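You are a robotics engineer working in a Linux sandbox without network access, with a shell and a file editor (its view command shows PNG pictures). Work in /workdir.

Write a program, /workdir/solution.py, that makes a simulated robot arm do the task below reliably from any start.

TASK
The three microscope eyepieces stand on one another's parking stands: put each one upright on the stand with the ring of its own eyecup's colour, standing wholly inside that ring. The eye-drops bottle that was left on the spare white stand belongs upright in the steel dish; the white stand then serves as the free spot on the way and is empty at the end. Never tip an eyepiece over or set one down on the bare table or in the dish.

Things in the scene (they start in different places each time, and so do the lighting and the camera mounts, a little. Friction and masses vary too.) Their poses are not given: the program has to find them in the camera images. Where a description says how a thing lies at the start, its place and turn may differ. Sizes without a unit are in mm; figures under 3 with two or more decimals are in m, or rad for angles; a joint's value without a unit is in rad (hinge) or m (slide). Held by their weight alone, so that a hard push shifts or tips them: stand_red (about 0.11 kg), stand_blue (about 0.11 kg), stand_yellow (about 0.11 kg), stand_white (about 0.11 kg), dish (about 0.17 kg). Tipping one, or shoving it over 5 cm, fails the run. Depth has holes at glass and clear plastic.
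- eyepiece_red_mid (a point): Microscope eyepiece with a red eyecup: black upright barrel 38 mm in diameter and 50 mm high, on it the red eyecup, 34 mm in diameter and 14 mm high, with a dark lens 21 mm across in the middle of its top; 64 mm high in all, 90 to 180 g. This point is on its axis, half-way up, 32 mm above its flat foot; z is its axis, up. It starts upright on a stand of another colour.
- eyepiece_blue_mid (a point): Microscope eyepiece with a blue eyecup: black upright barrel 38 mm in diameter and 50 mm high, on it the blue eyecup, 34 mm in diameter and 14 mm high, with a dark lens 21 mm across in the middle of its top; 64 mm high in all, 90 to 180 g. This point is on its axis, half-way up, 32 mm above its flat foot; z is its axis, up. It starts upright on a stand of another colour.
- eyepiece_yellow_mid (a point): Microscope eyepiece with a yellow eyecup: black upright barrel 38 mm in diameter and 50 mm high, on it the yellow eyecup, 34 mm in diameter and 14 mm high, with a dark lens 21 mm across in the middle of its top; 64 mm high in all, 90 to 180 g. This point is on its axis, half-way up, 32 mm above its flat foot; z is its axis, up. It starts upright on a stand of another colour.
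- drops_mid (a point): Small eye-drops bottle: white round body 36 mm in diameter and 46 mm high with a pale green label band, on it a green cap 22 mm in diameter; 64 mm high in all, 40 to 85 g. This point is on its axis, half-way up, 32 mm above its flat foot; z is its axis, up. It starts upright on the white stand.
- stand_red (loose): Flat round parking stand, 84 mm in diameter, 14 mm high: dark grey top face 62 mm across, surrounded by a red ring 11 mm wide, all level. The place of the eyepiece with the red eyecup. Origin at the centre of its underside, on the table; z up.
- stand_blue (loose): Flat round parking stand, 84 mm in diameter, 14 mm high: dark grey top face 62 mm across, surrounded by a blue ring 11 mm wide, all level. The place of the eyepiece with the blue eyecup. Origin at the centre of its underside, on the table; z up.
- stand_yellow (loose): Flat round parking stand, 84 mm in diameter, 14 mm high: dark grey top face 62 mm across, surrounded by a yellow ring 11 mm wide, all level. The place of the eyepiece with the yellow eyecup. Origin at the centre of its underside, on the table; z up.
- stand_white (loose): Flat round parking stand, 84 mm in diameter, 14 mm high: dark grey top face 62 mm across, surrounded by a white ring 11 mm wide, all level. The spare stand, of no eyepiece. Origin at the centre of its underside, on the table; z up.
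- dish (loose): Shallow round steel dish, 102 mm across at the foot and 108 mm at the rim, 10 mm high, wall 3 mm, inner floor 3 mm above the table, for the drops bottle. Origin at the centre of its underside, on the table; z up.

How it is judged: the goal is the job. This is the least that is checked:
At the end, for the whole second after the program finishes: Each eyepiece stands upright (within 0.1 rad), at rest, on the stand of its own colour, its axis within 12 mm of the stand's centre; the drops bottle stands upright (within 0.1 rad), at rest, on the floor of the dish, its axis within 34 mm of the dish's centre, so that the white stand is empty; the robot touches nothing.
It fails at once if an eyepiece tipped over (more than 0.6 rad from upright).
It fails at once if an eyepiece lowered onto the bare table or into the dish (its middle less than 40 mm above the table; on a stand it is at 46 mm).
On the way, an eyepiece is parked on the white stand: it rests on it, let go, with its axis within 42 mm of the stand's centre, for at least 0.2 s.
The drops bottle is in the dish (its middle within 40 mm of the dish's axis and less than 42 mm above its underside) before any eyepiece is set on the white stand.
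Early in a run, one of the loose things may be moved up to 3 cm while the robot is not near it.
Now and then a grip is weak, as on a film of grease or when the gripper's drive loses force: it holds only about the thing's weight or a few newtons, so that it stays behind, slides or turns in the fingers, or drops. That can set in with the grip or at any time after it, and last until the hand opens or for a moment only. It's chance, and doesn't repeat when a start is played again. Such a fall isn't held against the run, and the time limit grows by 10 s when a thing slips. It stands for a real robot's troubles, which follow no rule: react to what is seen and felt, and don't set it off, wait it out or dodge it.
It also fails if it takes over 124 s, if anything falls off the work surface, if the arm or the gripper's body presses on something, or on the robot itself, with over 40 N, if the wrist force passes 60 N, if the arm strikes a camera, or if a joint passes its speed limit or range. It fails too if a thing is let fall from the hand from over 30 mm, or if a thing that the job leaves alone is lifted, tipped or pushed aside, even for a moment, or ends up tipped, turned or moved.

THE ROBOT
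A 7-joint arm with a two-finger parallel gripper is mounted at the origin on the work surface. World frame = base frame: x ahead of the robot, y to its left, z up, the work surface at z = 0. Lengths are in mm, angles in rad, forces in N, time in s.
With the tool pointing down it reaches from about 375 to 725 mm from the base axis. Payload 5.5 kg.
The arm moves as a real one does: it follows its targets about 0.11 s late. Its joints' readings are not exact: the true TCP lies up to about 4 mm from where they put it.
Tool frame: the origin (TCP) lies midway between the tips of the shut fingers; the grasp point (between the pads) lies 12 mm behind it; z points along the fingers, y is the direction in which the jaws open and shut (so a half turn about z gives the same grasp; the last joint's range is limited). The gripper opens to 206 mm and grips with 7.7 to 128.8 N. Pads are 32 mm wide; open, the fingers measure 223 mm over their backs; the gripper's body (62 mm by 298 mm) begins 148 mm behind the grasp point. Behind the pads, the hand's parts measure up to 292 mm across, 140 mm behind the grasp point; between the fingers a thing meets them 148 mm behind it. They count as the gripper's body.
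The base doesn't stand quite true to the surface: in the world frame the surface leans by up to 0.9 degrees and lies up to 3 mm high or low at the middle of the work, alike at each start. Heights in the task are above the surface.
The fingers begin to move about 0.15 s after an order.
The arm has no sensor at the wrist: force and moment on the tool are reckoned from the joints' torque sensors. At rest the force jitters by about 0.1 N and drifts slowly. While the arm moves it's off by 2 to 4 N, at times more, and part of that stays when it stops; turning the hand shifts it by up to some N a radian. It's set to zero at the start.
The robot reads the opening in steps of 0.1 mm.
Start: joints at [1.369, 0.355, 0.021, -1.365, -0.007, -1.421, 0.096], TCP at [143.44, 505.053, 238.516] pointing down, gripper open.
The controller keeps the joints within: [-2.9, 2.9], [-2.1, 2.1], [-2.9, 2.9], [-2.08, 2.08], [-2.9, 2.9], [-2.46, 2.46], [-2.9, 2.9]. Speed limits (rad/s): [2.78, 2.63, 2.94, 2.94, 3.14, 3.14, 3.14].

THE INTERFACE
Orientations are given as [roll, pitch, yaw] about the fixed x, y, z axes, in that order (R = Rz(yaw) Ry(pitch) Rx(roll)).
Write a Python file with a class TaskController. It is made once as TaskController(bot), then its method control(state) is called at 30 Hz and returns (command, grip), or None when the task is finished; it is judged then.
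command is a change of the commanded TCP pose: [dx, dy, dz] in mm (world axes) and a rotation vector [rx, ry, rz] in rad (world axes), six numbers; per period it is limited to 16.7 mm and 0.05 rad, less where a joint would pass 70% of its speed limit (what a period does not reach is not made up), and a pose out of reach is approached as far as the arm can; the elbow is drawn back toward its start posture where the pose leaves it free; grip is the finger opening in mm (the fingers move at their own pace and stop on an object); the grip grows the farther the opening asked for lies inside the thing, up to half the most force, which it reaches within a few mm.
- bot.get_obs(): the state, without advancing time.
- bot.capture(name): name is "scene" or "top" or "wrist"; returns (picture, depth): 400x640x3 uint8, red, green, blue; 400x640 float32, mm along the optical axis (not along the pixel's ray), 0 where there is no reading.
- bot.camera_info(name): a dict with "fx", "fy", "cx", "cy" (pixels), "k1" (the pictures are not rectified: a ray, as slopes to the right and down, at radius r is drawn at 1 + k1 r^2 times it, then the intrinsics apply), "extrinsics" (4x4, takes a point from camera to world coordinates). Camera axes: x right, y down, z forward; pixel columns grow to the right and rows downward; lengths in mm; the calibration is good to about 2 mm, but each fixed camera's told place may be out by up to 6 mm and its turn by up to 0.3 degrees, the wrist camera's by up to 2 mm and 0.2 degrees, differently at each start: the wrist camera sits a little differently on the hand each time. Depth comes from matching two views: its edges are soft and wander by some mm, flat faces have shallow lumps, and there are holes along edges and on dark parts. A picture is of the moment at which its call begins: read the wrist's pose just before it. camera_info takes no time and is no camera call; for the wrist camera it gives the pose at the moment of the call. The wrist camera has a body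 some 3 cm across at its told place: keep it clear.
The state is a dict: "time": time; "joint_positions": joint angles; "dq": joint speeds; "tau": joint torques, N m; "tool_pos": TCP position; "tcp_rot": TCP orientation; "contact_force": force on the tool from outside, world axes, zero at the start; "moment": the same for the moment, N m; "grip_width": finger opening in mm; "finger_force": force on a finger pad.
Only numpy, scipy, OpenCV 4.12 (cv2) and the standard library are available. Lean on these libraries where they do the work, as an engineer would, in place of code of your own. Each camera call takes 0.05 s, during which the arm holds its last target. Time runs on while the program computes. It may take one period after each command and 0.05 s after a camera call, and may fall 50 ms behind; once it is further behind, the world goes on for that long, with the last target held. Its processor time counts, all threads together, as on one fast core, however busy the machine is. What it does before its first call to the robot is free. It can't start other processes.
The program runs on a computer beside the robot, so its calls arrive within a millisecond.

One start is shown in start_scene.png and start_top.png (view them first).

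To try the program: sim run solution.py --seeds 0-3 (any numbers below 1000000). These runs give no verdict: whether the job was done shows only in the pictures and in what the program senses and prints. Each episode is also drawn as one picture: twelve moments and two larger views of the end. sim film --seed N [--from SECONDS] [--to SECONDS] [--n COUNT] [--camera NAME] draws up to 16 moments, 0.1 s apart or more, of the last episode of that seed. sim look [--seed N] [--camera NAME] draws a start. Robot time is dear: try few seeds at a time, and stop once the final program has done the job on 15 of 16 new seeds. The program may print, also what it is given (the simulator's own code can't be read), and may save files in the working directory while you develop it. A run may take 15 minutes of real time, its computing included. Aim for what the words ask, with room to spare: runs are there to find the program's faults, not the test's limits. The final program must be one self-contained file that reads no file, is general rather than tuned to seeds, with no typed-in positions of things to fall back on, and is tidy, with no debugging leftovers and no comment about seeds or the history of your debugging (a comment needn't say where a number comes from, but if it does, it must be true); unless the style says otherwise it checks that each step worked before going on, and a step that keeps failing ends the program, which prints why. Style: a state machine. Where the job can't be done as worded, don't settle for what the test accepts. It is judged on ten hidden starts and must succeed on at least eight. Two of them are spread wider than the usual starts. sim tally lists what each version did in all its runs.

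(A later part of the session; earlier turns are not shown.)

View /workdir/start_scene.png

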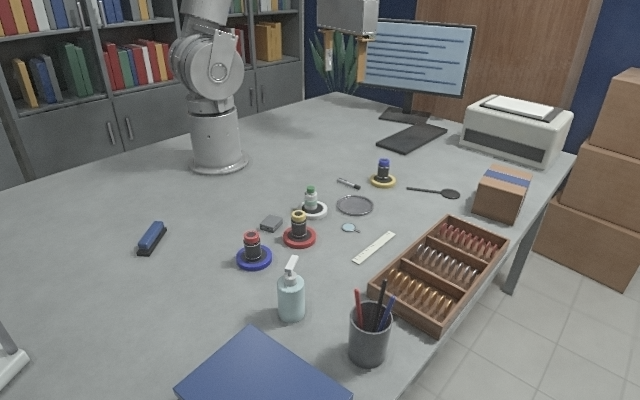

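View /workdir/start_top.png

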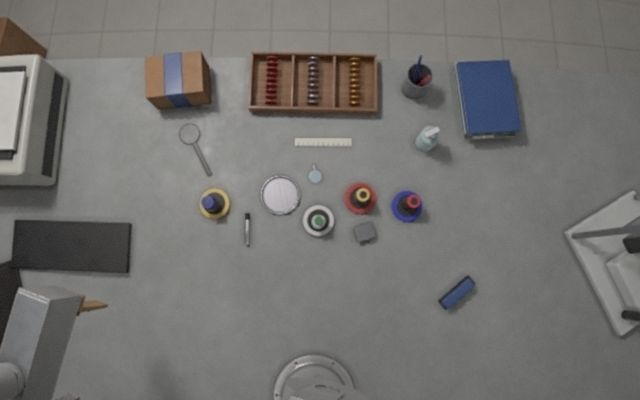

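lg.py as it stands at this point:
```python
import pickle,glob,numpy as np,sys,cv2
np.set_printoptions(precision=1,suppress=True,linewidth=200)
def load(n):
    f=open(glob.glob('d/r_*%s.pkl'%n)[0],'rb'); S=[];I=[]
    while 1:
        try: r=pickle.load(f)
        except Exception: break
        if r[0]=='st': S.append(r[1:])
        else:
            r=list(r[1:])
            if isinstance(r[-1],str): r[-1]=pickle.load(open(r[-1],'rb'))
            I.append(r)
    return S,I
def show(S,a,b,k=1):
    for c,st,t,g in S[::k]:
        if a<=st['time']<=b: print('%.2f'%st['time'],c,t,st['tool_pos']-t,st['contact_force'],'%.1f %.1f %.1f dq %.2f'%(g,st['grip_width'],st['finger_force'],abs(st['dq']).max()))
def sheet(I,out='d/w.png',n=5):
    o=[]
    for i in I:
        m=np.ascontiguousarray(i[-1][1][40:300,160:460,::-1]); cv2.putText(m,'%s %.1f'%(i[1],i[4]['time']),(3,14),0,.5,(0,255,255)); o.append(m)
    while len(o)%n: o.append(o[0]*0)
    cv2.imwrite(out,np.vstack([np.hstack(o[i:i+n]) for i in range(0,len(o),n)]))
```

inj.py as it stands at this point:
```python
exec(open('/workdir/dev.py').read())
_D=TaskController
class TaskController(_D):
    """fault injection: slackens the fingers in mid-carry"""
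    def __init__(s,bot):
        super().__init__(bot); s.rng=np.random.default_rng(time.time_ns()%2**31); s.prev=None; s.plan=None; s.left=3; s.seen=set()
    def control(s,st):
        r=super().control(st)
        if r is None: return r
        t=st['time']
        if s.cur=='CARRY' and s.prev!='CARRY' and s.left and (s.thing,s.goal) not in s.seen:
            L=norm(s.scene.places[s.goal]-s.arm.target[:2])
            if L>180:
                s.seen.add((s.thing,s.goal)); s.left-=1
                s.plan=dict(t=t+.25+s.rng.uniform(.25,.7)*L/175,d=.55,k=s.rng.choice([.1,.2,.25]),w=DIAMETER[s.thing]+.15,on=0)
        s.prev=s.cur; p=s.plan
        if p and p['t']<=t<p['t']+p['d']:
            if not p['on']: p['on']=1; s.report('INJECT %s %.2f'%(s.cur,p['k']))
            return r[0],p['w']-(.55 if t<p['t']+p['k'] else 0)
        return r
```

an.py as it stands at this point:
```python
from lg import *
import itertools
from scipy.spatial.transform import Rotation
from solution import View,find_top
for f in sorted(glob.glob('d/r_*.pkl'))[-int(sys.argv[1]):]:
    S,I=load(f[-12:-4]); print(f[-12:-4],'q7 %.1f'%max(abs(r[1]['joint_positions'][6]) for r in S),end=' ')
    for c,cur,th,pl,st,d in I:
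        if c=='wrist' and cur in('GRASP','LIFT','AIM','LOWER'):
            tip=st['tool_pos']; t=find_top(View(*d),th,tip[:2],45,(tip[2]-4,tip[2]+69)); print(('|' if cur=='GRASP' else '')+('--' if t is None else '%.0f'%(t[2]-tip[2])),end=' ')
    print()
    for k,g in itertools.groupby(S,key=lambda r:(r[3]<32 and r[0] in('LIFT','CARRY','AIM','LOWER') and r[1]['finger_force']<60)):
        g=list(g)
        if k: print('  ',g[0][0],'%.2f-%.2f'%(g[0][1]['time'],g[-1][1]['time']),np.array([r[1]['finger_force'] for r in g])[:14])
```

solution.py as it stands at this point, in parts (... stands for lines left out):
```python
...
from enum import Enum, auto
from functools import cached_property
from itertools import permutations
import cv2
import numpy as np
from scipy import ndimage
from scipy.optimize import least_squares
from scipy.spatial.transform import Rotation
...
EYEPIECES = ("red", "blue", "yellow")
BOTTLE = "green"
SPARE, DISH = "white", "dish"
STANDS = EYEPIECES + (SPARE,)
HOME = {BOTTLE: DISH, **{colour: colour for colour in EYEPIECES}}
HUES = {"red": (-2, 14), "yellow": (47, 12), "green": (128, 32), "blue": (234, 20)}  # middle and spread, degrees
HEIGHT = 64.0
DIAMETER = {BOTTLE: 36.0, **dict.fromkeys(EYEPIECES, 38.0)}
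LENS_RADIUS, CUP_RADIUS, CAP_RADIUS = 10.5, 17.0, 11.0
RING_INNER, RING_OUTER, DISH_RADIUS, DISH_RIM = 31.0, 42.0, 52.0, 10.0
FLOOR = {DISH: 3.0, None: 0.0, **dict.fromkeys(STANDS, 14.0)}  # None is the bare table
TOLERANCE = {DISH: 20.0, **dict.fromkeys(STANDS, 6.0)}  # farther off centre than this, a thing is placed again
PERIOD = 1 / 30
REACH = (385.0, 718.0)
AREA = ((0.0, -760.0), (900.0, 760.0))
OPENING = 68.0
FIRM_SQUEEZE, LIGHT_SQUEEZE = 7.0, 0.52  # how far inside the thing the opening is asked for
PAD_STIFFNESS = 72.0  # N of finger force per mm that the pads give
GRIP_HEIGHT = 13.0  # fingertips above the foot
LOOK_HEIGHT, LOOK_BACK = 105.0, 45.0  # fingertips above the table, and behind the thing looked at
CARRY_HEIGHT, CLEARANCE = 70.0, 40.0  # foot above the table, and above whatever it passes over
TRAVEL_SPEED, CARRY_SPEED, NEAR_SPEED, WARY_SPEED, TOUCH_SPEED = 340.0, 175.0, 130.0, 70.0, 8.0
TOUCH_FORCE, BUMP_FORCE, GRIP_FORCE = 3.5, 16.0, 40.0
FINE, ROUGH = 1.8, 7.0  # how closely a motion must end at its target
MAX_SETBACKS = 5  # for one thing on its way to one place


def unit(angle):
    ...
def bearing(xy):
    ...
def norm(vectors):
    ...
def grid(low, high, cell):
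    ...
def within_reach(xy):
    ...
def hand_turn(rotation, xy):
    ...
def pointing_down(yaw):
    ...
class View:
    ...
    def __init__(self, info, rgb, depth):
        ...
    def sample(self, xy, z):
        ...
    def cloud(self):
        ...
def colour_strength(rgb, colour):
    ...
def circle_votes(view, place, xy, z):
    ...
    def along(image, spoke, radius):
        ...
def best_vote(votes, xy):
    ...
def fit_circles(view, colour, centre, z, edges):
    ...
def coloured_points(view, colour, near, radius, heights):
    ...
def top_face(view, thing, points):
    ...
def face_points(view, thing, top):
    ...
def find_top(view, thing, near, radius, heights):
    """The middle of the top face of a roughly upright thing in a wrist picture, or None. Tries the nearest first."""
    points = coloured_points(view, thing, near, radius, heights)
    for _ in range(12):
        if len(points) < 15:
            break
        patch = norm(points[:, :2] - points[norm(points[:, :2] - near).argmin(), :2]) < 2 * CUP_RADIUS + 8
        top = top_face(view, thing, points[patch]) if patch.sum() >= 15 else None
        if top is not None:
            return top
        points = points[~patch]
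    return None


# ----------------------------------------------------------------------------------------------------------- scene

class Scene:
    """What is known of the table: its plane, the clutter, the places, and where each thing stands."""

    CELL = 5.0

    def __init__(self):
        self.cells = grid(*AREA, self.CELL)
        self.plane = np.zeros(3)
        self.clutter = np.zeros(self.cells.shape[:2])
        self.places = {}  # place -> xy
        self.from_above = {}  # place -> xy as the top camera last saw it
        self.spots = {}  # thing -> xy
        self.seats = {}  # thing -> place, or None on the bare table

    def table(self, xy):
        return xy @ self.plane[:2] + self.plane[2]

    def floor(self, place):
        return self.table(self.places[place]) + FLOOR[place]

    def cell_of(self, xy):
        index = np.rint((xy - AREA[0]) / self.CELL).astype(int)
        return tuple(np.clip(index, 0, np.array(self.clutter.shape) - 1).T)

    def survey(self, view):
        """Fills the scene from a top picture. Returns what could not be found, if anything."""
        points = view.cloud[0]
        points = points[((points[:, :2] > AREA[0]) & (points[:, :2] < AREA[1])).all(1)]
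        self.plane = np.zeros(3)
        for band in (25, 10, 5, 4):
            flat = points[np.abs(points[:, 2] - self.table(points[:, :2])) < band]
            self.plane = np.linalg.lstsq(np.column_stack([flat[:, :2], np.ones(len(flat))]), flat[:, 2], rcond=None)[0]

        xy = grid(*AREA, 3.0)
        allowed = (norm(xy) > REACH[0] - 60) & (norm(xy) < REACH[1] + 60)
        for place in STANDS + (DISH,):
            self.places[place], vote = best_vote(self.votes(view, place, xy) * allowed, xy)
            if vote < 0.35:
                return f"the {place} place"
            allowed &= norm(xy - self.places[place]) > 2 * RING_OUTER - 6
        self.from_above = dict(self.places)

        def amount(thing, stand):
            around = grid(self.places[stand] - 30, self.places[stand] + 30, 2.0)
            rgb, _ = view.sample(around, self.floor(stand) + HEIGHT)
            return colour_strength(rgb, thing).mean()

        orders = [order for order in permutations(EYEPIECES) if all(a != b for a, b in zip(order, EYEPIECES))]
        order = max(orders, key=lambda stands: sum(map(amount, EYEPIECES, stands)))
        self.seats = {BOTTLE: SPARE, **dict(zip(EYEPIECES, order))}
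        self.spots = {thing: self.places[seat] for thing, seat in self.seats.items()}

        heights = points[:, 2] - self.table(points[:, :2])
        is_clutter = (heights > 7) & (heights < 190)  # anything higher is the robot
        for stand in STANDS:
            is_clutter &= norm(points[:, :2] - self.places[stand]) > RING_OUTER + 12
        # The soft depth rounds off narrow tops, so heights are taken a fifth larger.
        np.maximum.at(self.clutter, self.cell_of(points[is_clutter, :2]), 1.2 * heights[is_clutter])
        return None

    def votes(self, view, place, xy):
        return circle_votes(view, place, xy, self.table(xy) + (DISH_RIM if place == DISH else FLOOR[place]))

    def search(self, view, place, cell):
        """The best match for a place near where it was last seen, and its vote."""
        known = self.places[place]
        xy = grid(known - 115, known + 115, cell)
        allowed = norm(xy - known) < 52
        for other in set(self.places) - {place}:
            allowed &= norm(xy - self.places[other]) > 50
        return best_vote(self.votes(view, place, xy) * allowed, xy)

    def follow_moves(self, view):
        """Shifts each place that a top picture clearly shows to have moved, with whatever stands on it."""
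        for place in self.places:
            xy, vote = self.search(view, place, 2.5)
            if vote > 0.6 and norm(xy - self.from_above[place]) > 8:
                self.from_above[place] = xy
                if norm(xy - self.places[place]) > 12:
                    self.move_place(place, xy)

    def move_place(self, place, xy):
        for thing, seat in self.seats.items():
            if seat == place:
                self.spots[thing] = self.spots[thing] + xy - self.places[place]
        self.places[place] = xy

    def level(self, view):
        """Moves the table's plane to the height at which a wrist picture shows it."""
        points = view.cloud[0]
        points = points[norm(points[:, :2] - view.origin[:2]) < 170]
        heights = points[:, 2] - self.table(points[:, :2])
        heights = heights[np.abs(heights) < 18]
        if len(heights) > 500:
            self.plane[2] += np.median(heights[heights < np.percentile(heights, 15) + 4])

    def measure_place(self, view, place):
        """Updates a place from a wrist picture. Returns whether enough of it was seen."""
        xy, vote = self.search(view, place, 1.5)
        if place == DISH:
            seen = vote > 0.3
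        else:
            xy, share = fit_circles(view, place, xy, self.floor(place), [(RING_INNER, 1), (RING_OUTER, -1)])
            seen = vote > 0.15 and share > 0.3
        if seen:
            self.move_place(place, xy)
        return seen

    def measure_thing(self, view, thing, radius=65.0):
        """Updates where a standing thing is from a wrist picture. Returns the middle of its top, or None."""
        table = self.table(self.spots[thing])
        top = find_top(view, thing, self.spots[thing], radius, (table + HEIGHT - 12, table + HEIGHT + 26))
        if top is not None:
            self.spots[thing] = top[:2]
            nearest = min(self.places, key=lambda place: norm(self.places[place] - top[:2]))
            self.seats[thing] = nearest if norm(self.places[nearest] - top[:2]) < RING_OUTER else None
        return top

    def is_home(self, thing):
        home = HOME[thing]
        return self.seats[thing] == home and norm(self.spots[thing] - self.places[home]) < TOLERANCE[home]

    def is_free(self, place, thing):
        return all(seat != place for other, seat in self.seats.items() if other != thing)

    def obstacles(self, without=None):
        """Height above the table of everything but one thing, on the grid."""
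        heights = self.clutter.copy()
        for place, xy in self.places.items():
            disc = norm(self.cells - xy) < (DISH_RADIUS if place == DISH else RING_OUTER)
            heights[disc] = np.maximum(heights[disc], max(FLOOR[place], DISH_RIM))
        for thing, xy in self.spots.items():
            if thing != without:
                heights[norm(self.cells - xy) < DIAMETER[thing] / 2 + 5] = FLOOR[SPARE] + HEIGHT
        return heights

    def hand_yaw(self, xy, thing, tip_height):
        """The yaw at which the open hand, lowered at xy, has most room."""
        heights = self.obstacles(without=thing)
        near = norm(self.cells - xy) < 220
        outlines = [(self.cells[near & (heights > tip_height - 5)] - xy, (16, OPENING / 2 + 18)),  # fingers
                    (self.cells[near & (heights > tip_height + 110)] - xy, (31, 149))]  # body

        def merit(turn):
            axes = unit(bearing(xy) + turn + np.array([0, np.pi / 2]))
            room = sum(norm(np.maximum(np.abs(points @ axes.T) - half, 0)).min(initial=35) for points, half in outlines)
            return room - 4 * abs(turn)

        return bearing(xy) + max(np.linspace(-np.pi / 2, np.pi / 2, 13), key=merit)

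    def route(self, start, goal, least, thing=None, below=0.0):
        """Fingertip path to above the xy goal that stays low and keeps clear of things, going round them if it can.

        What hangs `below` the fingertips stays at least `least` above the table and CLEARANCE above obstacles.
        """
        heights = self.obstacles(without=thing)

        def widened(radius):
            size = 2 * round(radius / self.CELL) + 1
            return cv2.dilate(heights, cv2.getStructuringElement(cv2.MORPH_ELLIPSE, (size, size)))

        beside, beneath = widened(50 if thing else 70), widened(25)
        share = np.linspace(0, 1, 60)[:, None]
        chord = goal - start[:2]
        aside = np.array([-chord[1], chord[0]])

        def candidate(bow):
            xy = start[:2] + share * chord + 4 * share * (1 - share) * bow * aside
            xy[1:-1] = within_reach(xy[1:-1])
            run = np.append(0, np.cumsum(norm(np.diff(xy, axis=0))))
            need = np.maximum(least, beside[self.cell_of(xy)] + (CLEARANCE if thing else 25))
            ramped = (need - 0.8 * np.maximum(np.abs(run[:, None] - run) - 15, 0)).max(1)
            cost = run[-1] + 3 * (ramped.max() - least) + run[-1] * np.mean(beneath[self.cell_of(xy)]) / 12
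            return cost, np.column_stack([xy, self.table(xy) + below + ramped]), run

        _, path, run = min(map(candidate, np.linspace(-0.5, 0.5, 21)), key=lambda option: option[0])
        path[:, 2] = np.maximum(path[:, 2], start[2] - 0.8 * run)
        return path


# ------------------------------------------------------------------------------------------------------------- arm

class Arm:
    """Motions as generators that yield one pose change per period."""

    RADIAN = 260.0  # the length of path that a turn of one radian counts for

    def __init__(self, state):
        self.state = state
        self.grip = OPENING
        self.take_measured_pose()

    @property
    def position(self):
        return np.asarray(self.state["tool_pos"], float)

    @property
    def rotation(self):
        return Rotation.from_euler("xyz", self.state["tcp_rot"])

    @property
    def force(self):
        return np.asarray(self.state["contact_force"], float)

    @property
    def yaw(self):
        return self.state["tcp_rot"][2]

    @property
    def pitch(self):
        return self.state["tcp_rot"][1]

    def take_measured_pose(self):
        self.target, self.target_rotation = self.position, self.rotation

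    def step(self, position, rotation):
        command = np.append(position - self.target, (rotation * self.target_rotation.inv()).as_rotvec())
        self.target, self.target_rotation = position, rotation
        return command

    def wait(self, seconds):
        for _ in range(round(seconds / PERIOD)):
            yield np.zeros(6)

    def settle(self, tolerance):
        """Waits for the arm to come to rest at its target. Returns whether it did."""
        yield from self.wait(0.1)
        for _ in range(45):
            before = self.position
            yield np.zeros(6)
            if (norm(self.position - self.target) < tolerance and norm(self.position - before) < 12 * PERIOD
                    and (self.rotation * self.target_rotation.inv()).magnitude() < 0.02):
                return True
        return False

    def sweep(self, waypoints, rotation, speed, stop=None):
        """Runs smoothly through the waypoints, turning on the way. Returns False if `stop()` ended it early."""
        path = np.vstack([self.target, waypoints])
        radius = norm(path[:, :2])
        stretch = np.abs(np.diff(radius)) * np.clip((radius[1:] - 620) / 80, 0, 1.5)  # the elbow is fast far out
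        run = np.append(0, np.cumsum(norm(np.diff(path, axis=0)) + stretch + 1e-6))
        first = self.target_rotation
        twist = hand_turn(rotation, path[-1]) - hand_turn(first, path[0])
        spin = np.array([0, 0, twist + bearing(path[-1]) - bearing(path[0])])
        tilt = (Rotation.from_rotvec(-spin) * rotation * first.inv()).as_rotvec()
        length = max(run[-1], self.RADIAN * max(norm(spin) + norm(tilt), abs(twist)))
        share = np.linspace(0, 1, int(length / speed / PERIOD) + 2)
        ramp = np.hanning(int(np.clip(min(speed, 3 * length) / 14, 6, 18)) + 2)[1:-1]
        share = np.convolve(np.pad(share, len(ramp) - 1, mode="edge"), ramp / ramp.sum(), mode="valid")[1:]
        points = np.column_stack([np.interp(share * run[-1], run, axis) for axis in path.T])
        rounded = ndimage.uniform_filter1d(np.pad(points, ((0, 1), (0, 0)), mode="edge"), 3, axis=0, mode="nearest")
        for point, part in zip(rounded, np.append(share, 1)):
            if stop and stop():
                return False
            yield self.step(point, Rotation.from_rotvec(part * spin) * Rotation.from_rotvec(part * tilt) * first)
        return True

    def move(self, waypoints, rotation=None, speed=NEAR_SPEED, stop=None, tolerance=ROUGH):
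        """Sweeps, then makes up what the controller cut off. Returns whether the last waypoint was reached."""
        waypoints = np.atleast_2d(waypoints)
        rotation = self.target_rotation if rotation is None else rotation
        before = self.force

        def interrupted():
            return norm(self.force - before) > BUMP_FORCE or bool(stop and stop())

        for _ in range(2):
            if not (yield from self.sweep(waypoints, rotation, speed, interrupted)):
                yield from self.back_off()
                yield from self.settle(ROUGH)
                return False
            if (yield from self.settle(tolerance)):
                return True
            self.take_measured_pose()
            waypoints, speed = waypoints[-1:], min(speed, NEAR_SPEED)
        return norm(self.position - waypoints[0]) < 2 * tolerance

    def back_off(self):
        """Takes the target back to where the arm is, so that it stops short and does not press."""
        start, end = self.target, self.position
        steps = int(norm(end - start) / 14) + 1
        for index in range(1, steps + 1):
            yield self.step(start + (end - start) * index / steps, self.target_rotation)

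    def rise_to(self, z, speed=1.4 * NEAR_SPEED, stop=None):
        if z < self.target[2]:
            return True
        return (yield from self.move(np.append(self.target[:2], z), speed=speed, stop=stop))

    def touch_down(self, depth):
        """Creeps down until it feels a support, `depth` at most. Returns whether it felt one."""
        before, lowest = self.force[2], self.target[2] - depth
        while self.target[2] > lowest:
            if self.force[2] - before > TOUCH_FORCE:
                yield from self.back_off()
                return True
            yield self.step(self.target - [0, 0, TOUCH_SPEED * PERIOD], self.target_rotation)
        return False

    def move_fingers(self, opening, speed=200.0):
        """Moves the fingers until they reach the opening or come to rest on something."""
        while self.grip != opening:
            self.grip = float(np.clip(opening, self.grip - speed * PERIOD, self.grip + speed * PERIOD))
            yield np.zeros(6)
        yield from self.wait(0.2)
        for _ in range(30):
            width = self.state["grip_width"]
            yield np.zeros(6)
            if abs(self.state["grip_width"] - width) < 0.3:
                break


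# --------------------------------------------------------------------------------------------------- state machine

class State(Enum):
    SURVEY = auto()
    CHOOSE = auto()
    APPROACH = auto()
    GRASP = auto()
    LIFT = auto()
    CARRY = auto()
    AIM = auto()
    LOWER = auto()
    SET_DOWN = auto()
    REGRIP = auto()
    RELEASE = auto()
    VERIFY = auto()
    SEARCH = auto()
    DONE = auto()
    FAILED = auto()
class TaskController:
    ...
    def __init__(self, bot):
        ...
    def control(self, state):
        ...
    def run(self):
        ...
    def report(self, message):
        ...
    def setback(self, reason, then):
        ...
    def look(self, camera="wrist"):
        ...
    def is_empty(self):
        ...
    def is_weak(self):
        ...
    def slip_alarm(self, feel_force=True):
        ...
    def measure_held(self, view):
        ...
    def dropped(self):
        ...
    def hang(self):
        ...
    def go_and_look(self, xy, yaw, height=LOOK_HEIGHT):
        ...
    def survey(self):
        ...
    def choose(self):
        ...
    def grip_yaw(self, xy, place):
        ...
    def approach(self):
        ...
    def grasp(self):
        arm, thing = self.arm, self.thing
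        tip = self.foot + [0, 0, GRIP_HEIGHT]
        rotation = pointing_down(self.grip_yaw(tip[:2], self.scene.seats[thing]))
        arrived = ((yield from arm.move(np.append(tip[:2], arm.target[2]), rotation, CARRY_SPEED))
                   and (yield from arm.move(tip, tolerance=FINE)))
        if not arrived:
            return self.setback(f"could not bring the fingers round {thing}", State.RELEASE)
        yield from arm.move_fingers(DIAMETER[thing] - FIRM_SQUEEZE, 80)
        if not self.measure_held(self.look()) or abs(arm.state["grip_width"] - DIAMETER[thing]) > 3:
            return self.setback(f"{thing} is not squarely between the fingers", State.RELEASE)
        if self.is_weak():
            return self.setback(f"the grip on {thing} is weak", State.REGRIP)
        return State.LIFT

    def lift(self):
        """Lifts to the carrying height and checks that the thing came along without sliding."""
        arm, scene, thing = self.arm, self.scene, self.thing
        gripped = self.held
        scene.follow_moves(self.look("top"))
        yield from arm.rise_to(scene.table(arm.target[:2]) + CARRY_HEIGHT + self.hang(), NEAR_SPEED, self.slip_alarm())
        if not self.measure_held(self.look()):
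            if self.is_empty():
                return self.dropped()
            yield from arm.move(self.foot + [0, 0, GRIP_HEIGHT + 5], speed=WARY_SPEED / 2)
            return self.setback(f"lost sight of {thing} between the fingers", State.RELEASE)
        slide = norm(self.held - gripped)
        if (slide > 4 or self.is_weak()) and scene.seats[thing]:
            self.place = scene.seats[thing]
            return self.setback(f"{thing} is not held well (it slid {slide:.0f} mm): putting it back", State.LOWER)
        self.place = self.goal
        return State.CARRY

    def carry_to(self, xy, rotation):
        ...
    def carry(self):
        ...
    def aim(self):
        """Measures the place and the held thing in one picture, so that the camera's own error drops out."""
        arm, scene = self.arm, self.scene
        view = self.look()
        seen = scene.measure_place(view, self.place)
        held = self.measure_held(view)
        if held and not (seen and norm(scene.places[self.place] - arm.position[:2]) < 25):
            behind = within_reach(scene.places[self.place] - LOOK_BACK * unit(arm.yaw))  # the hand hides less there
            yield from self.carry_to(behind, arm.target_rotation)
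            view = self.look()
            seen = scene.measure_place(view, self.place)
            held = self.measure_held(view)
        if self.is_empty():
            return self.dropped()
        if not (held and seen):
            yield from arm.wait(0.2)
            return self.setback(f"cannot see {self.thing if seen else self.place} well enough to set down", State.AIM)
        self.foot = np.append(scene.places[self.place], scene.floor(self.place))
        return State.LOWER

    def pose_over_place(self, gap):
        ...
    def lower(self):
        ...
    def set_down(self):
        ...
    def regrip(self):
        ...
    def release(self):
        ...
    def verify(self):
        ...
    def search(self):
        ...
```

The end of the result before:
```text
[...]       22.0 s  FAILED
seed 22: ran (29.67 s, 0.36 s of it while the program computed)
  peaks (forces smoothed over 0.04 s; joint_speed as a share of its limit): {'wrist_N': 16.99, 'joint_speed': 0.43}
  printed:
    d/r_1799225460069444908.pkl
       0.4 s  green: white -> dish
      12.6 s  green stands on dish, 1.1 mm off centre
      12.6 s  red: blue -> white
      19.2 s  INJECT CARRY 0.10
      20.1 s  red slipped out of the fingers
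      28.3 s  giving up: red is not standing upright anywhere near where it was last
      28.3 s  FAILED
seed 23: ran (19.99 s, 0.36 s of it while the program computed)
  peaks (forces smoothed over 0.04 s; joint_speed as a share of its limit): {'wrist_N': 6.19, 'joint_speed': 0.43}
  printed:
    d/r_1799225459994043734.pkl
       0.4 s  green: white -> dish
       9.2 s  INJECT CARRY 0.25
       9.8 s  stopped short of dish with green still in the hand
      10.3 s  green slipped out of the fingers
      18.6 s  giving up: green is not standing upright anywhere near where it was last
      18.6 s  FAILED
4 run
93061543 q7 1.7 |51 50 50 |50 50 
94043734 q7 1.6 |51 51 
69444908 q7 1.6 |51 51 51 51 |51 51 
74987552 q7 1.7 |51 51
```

```bash
cd /workdir; python3 - <<'E'
from lg import *
o=[]
for n in ('7552','1543','4908','3734'):
    S,I=load(n); W=[i for i in I if i[0]=='wrist'][-7:-2]; o+=W
sheet(o)
S,I=load('7552'); show(S,8.7,9.7)
S,I=load('4908'); show(S,19.2,20.2)
E
sim film --seed 20 --from 8.9 --to 10.0 --n 12 --camera wrist
```

View /workdir/d/w.png

View /workdir/pics/part_2_20.png

```text
8.72 CARRY [412.1 -84.2  85.5] [ 2.7 22.5  0.4] [ 4.2 -0.1 -0. ] 29.0 35.1 64.4 dq 0.34
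8.75 CARRY [411.6 -90.   85.6] [ 2.  22.6  0.5] [ 4.3 -0.8  0.1] 29.0 35.1 64.4 dq 0.35
8.78 CARRY [411.3 -95.8  85.7] [ 1.1 22.7  0.6] [ 4.9 -0.9 -0.3] 29.0 35.1 64.4 dq 0.36
8.82 CARRY [ 411.  -101.6   85.8] [ 0.4 22.8  0.7] [ 4.3 -0.6  0. ] 29.0 35.1 64.4 dq 0.36
8.85 CARRY [410.9 -93.   86.2] [-0.1  8.5  0.5] [ 3.3 -1.1  0.2] 29.0 35.6 17.9 dq 0.37
8.88 CARRY [410.8 -84.5  86.7] [-0.2 -5.8  0.2] [ 3.4 -2.4 -0. ] 29.0 35.7 10.5 dq 0.37
8.92 CARRY [410.8 -84.5  86.7] [ -0.2 -11.1   0.5] [ 2.9 -6.5 -0.3] 29.0 35.7 8.7 dq 0.23
8.95 CARRY [410.8 -84.5  86.7] [  0.2 -13.6   0.8] [ 3.  -9.9 -0.1] 29.0 35.7 8.3 dq 0.34
8.98 CARRY [410.8 -84.5  86.7] [  0.5 -12.7   0.9] [ 3.  -6.9 -0.1] 29.0 35.7 8.1 dq 0.25
9.02 CARRY [410.8 -84.5  86.7] [  1.1 -10.4   0.9] [ 5.2 -4.1  0.6] 29.0 35.7 8.0 dq 0.18
9.05 CARRY [410.8 -84.5  86.7] [ 1.6 -8.   0.9] [ 4.7 -3.  -0. ] 29.0 35.7 8.0 dq 0.17
9.08 CARRY [410.8 -84.5  86.7] [ 2.  -5.9  0.9] [ 4.4 -2.8 -0.1] 29.0 36.0 2.7 dq 0.13
9.12 CARRY [410.8 -84.5  86.7] [ 2.2 -4.1  0.8] [ 4.6 -2.8  0.5] 29.0 36.1 0.1 dq 0.09
9.15 CARRY [410.8 -84.5  86.7] [ 2.1 -2.6  0.7] [ 4.5 -3.1  0.6] 29.0 36.1 0.0 dq 0.05
9.18 CARRY [410.8 -84.5  86.7] [ 1.9 -1.4  0.5] [ 4.  -2.7  0.7] 29.0 36.2 0.0 dq 0.04
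9.22 CARRY [410.8 -84.5  86.7] [ 1.6 -0.5  0.2] [ 4.1 -2.2  0.3] 29.0 36.2 0.0 dq 0.04
9.25 CARRY [410.8 -84.5  86.7] [ 1.3 -0.   0.1] [ 4.  -2.9  0.7] 29.0 36.2 0.0 dq 0.04
9.28 CARRY [410.8 -84.5  86.7] [ 1.1  0.3 -0. ] [ 4.4 -2.7  0.8] 29.0 36.2 0.0 dq 0.04
9.32 CARRY [410.8 -84.8  86.6] [0.9 0.9 0.1] [ 4.2 -2.7  0.8] 29.0 36.2 0.0 dq 0.03
9.40 CARRY [411.4 -83.3  86.7] [0. 0. 0.] [ 4.5 -3.   1.3] 29.0 33.5 0.0 dq 0.02
9.43 CARRY [411.4 -83.3  86.7] [-0.   0.2  0.1] [ 4.6 -3.1  1.4] 29.0 31.2 0.0 dq 0.01
9.47 CARRY [411.4 -83.3  86.7] [0.  0.3 0.2] [ 4.6 -3.1  1.4] 29.0 30.1 0.0 dq 0.04
9.50 CARRY [411.4 -83.3  86.7] [0.1 0.4 0.2] [ 4.6 -3.   1.3] 29.0 29.5 0.0 dq 0.04
9.53 CARRY [411.4 -83.3  86.7] [0.1 0.6 0.3] [ 4.7 -3.   1.3] 29.0 29.3 0.0 dq 0.03
9.57 RELEASE [411.4 -83.3  87.4] [ 0.2  0.8 -0.3] [ 4.8 -2.9  1.2] 29.0 29.1 0.0 dq 0.03
9.65 RELEASE [411.4 -83.3  88.5] [ 0.5  1.5 -1.4] [ 4.5 -2.9  0.9] 29.0 29.0 0.0 dq 0.02
9.68 RELEASE [411.4 -83.3  90.9] [ 0.6  1.7 -3.7] [ 5.1 -2.9  0.9] 29.0 29.0 0.0 dq 0.01
19.23 CARRY [550.1 -78.8  82.6] [  2.  -21.4   0.7] [-0.6  0.6 -2.7] 31.0 37.1 64.4 dq 0.27
19.26 CARRY [549.7 -73.1  82.6] [  1.7 -21.4   0.6] [-1.6  0.2 -2.3] 31.0 37.1 64.4 dq 0.27
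19.29 CARRY [549.3 -67.3  82.5] [  1.5 -21.4   0.6] [-1.4  0.6 -1.4] 31.0 37.1 64.4 dq 0.27
19.32 CARRY [549.1 -61.6  82.5] [  1.3 -21.5   0.5] [-0.8  0.7 -2.2] 31.0 37.1 64.4 dq 0.27
19.36 CARRY [548.8 -55.9  82.4] [  1.1 -21.5   0.5] [-0.5  1.1 -1.9] 31.0 37.1 64.4 dq 0.27
19.39 CARRY [549.2 -63.8  82.7] [ 0.4 -7.9  0.2] [-1.4  1.3 -1. ] 31.0 37.6 19.3 dq 0.27
19.43 CARRY [549.6 -71.7  82.9] [-0.3  5.7 -0. ] [-0.2  0.8 -1. ] 31.0 37.8 10.8 dq 0.27
19.46 CARRY [549.6 -71.7  82.9] [-0.6 10.9 -0.1] [ 0.   5.9 -0.8] 31.0 37.9 3.1 dq 0.17
19.49 CARRY [549.6 -71.7  82.9] [-0.7 13.6 -0.1] [-1.5  8.4 -1.8] 31.0 38.0 0.7 dq 0.27
19.52 CARRY [549.6 -71.7  82.9] [-0.6 13.3 -0. ] [-0.5  3.8 -1. ] 31.0 38.1 0.1 dq 0.19
19.56 CARRY [549.6 -71.7  82.9] [-0.4 11.4  0.2] [-0.4  0.8 -0.4] 31.0 38.1 0.1 dq 0.11
19.59 CARRY [549.6 -71.7  82.9] [-0.   9.3  0.5] [-0.4  2.2 -0.4] 31.0 38.1 0.0 dq 0.11
19.62 CARRY [549.6 -71.7  82.9] [0.6 7.4 0.9] [-1.1  1.9 -0.2] 31.0 38.1 0.0 dq 0.09
19.66 CARRY [549.6 -71.7  82.9] [1.2 5.8 1.3] [-1.1  1.8  0. ] 31.0 38.2 0.0 dq 0.07
19.69 CARRY [549.6 -71.7  82.9] [1.8 4.6 1.7] [-0.9  2.4 -0.3] 31.0 38.2 0.0 dq 0.04
19.73 CARRY [549.6 -71.7  82.9] [2.3 3.7 2. ] [-0.9  2.8  0.2] 31.0 38.2 0.0 dq 0.03
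19.76 CARRY [549.6 -71.7  82.9] [2.5 2.8 2.2] [-1.2  2.9 -0.2] 31.0 38.2 0.0 dq 0.03
19.79 CARRY [549.6 -71.7  82.9] [2.6 2.1 2.3] [-1.4  3.1 -0.2] 31.0 38.2 0.0 dq 0.03
19.82 CARRY [549.6 -71.7  82.9] [2.5 1.4 2.2] [-1.1  3.2 -0. ] 31.0 38.2 0.0 dq 0.03
19.86 CARRY [549.6 -71.7  82.9] [2.4 0.7 2. ] [-0.8  3.1  0.1] 31.0 38.2 0.0 dq 0.03
19.89 CARRY [549.6 -71.7  82.9] [2.1 0.1 1.7] [-0.8  2.7  0.2] 31.0 38.2 0.0 dq 0.03
19.93 CARRY [549.6 -71.7  82.9] [ 1.9 -0.4  1.4] [-0.9  2.2  0.2] 31.0 37.1 0.0 dq 0.03
19.96 CARRY [549.6 -71.7  82.9] [ 1.7 -0.8  1.2] [-0.5  2.1  0.1] 31.0 34.1 0.0 dq 0.02
19.99 CARRY [549.6 -71.7  82.9] [ 1.4 -1.3  1. ] [-0.9  1.9  0.6] 31.0 32.5 0.0 dq 0.02
20.02 CARRY [549.6 -71.7  82.9] [ 1.  -1.6  0.8] [-1.1  1.8  0.3] 31.0 31.8 0.0 dq 0.02
20.06 RELEASE [549.6 -71.7  83.6] [ 0.8 -1.8 -0. ] [-1.1  1.3  0.4] 31.0 31.4 0.0 dq 0.02
20.14 RELEASE [549.6 -71.7  84.9] [ 0.5 -1.8 -1.5] [-1.1  1.4  0.2] 31.0 31.0 0.0 dq 0.02
20.18 RELEASE [549.6 -71.7  87.6] [ 0.4 -1.7 -4.1] [-0.8  1.5 -0.1] 31.0 31.0 0.0 dq 0.02
picture: /workdir/pics/part_2_20.png
```

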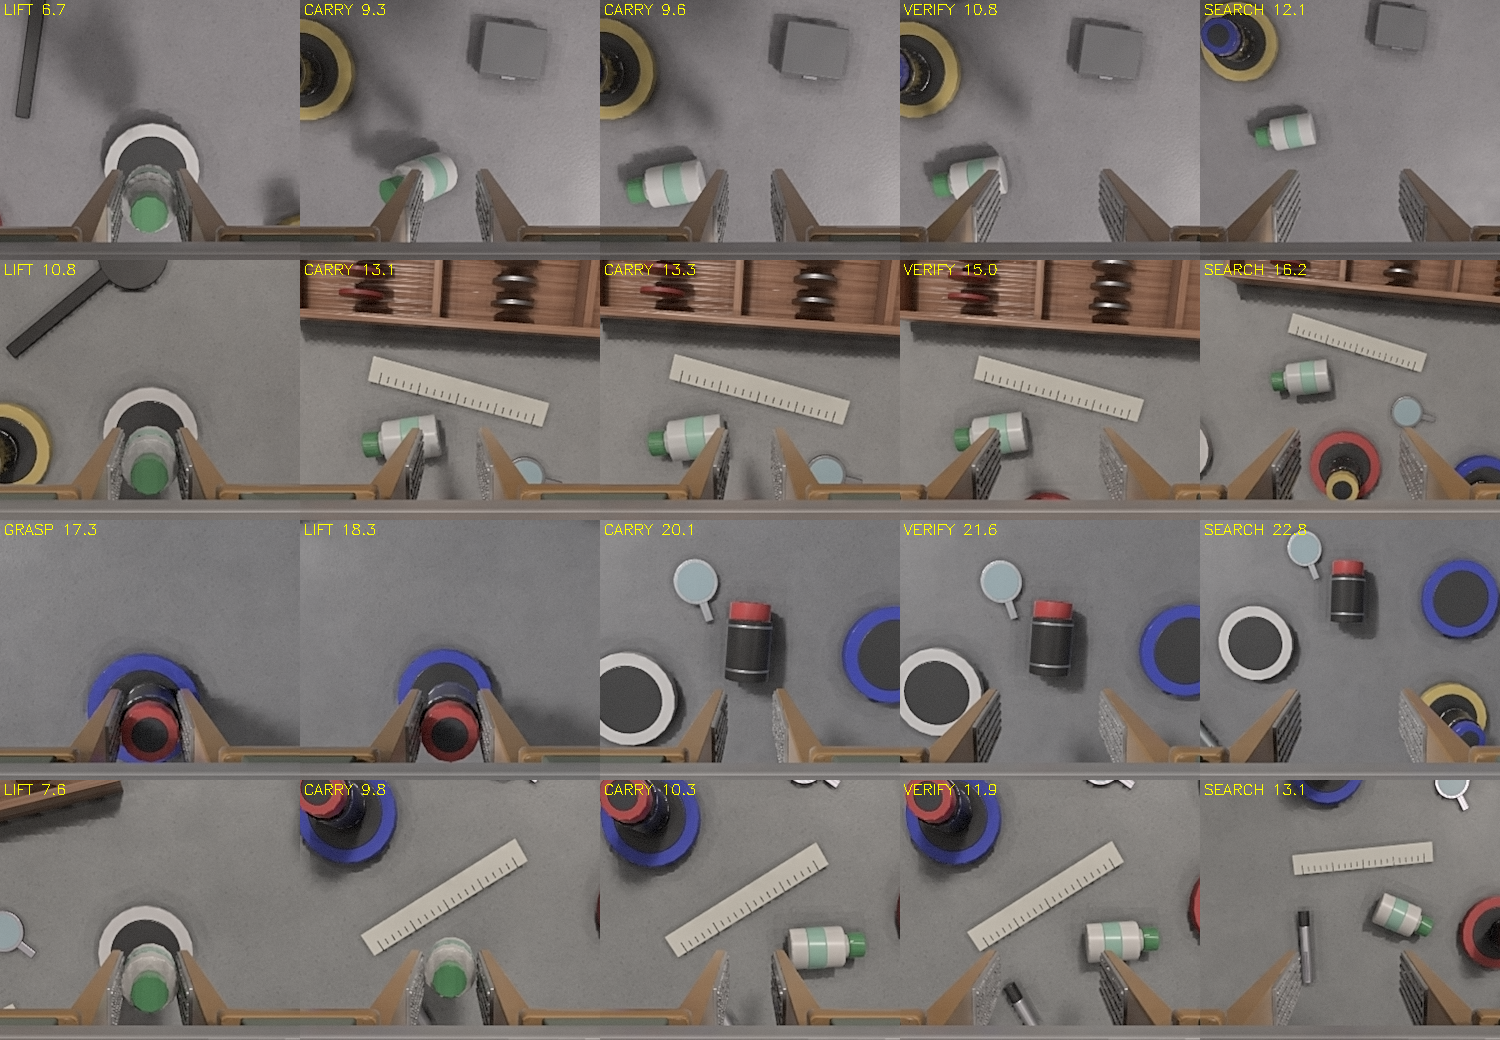

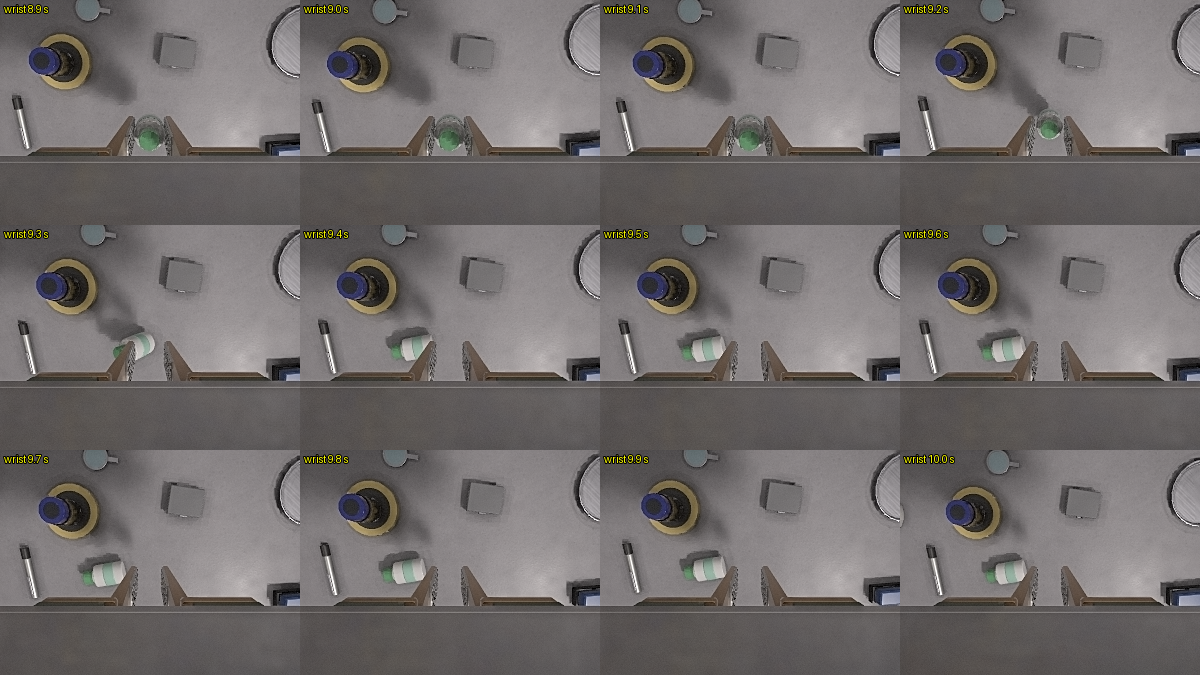

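```bash
cd /workdir; python3 - <<'E'
s=open('solution.py').read()
def rep(a,b):
    global s
    assert s.count(a)==1,(a,s.count(a)); s=s.replace(a,b)
def between(a,b,new):
    global s
    i=s.index(a); j=s.index(b,i) if b else len(s); s=s[:i]+new+s[j:]
rep("CARRY_HEIGHT, CLEARANCE = 70.0, 40.0  # foot above the table, and above whatever it passes over",
"# The foot's height above the table, and above whatever it passes over: enough for a thing to slide the length of its\n# body without touching, yet so little that one which slides out lands between the fingers.\nCARRY_HEIGHT, CLEARANCE = 45.0, 38.0")
rep('''                yield from self.back_off()
                yield from self.settle(ROUGH)''','''                yield from self.brake(0.0 if norm(self.force - before) > BUMP_FORCE else 0.6)
                yield from self.settle(ROUGH)''')
between("    def back_off","        steps = int",'''    def brake(self, lead=0.0):
        """Takes the target back toward the arm, keeping a share of its lead: none to stop pressing, some to coast."""
        start, end = self.target, self.position + lead * (self.target - self.position)
''')
rep("yield from self.back_off()","yield from self.brake()")
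rep("scene.table(arm.target[:2]) + CARRY_HEIGHT + self.hang(), NEAR_SPEED","arm.target[2] + CLEARANCE, NEAR_SPEED")
rep("    CARRY = auto()\n","    CARRY = auto()\n    STEADY = auto()\n")
rep('''        self.measure_held(self.look())
        if self.is_empty():
            return self.dropped()
        return self.setback(f"stopped short of {self.place} with {self.thing} still in the hand", State.CARRY)
''','''        return State.STEADY

    def steady(self):
        """Sees what became of the thing after a sudden stop. Moving sideways while it slides would drag it over."""
        for _ in range(8):
            before = self.held
            seen = self.measure_held(self.look())
            if self.is_empty():
                return self.dropped()
            if seen and norm(self.held - before) < 1.5:
                break
            yield from self.arm.wait(0.1)
        if self.hang() > HEIGHT - 10 and self.arm.position[2] - self.scene.table(self.arm.position[:2]) < HEIGHT + 5:
            return self.dropped()
        return self.setback(f"stopped short of {self.place} with {self.thing} still in the hand", State.CARRY)
''')
rep('''            yield from self.carry_to(behind, arm.target_rotation)
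''','''            if not (yield from self.carry_to(behind, arm.target_rotation)):
                return State.STEADY
''')
open('solution.py','w').write(s)
E
rm d/r_* d/i_*; sim run inj.py --seeds 20-23 | grep -v drawn; python3 an.py 4 | grep q7
```

```text
seed 20: ran (49.22 s, 0.37 s of it while the program computed)
  peaks (forces smoothed over 0.04 s; joint_speed as a share of its limit): {'wrist_N': 16.36, 'joint_speed': 0.43}
  printed:
    d/r_1799225541344559930.pkl
       0.5 s  green: white -> dish
       8.1 s  INJECT CARRY 0.25
       8.5 s  stopped short of dish with green still in the hand
       9.0 s  green slipped out of the fingers
      10.5 s  green: table -> dish
      21.4 s  green stands on dish, 1.2 mm off centre
      21.4 s  blue: yellow -> white
      32.4 s  blue stands on white, 0.8 mm off centre
      32.5 s  yellow: red -> yellow
      38.6 s  INJECT CARRY 0.10
      39.6 s  yellow slipped out of the fingers
      47.9 s  giving up: yellow is not standing upright anywhere near where it was last
      47.9 s  FAILED
seed 21: ran (94.13 s, 0.37 s of it while the program computed)
  peaks (forces smoothed over 0.04 s; joint_speed as a share of its limit): {'wrist_N': 24.56, 'joint_speed': 0.34}
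  printed:
    d/r_1799225541411764108.pkl
       0.5 s  green: white -> dish
       8.1 s  INJECT CARRY 0.20
       8.5 s  stopped short of dish with green still in the hand
       9.1 s  green slipped out of the fingers
      10.9 s  green: table -> dish
      22.6 s  green stands on dish, 1.2 mm off centre
      22.7 s  blue: yellow -> white
      29.1 s  blue is not held well (it slid 0 mm): putting it back
      38.9 s  blue stands on white, 0.8 mm off centre
      39.0 s  yellow: red -> yellow
      44.8 s  INJECT CARRY 0.10
      45.6 s  yellow slipped out of the fingers
      47.0 s  yellow: table -> yellow
      56.9 s  yellow stands on yellow, 1.2 mm off centre
      57.0 s  red: blue -> red
      62.8 s  red is not held well (it slid 41 mm): putting it back
      73.7 s  red stands on red, 0.7 mm off centre
      73.8 s  blue: white -> blue
      79.8 s  INJECT CARRY 0.25
      80.2 s  stopped short of blue with blue still in the hand
      80.8 s  blue slipped out of the fingers
      82.2 s  blue: table -> blue
      92.7 s  blue stands on blue, 0.7 mm off centre
      92.8 s  DONE
seed 22: ran (85.33 s, 0.4 s of it while the program computed)
  peaks (forces smoothed over 0.04 s; joint_speed as a share of its limit): {'wrist_N': 20.43, 'joint_speed': 0.43}
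  printed:
    d/r_1799225541398331138.pkl
       0.5 s  green: white -> dish
      12.2 s  green stands on dish, 1.9 mm off centre
      12.3 s  red: blue -> white
      18.8 s  INJECT CARRY 0.20
      19.2 s  stopped short of white with red still in the hand
      19.7 s  red slipped out of the fingers
      21.5 s  red: table -> white
      33.2 s  red stands on white, 1.8 mm off centre
      33.2 s  blue: yellow -> blue
      43.3 s  blue stands on blue, 0.6 mm off centre
      43.4 s  yellow: red -> yellow
      49.4 s  yellow is not held well (it slid 41 mm): putting it back
      56.6 s  INJECT CARRY 0.20
      57.0 s  stopped short of yellow with yellow still in the hand
      57.5 s  yellow slipped out of the fingers
      59.3 s  yellow: table -> yellow
      69.1 s  yellow stands on yellow, 1.0 mm off centre
      69.2 s  red: white -> red
      74.9 s  INJECT CARRY 0.20
      75.3 s  stopped short of red with red still in the hand
      76.0 s  red slipped out of the fingers
      84.0 s  giving up: red is not standing upright anywhere near where it was last
      84.0 s  FAILED
seed 23: ran (92.08 s, 0.33 s of it while the program computed)
  peaks (forces smoothed over 0.04 s; joint_speed as a share of its limit): {'wrist_N': 23.34, 'joint_speed': 0.4}
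  printed:
    d/r_1799225541463629765.pkl
       0.4 s  green: white -> dish
       9.6 s  INJECT CARRY 0.10
      10.2 s  green slipped out of the fingers
      11.7 s  green: table -> dish
      26.4 s  green stands on dish, 3.5 mm off centre
      26.5 s  yellow: red -> white
      37.5 s  yellow stands on white, 0.5 mm off centre
      37.5 s  red: blue -> red
      43.9 s  INJECT CARRY 0.25
      44.8 s  red slipped out of the fingers
      46.9 s  red: table -> red
      56.5 s  red stands on red, 4.3 mm off centre
      56.6 s  blue: yellow -> blue
      63.6 s  INJECT CARRY 0.25
      63.9 s  stopped short of blue with blue still in the hand
      64.6 s  blue slipped out of the fingers
      66.0 s  blue: table -> blue
      78.2 s  blue stands on blue, 1.8 mm off centre
      78.2 s  yellow: white -> yellow
      86.4 s  stopped short of yellow with yellow still in the hand
      90.7 s  yellow stands on yellow, 0.9 mm off centre
      90.7 s  DONE
4 run
44559930 q7 1.6 |51 51 |51 51 51 51 |51 51 51 51 |50 50 
98331138 q7 1.7 |51 51 51 51 |51 51 |51 51 51 51 |52 52 52 52 |51 10 12 |51 51 |51 51 51 51 |51 51 
11764108 q7 0.3 |51 51 |52 52 52 52 |51 50 50 |51 51 51 51 |51 51 |52 52 52 52 |51 10 12 |50 51 51 51 |51 51 |52 52 52 52 
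63629765 q7 1.2 |50 51 |50 50 50 50 |51 51 51 51 |51 51 |52 52 52 52 |51 51 |51 51 51 51 |50 50 47 47
```

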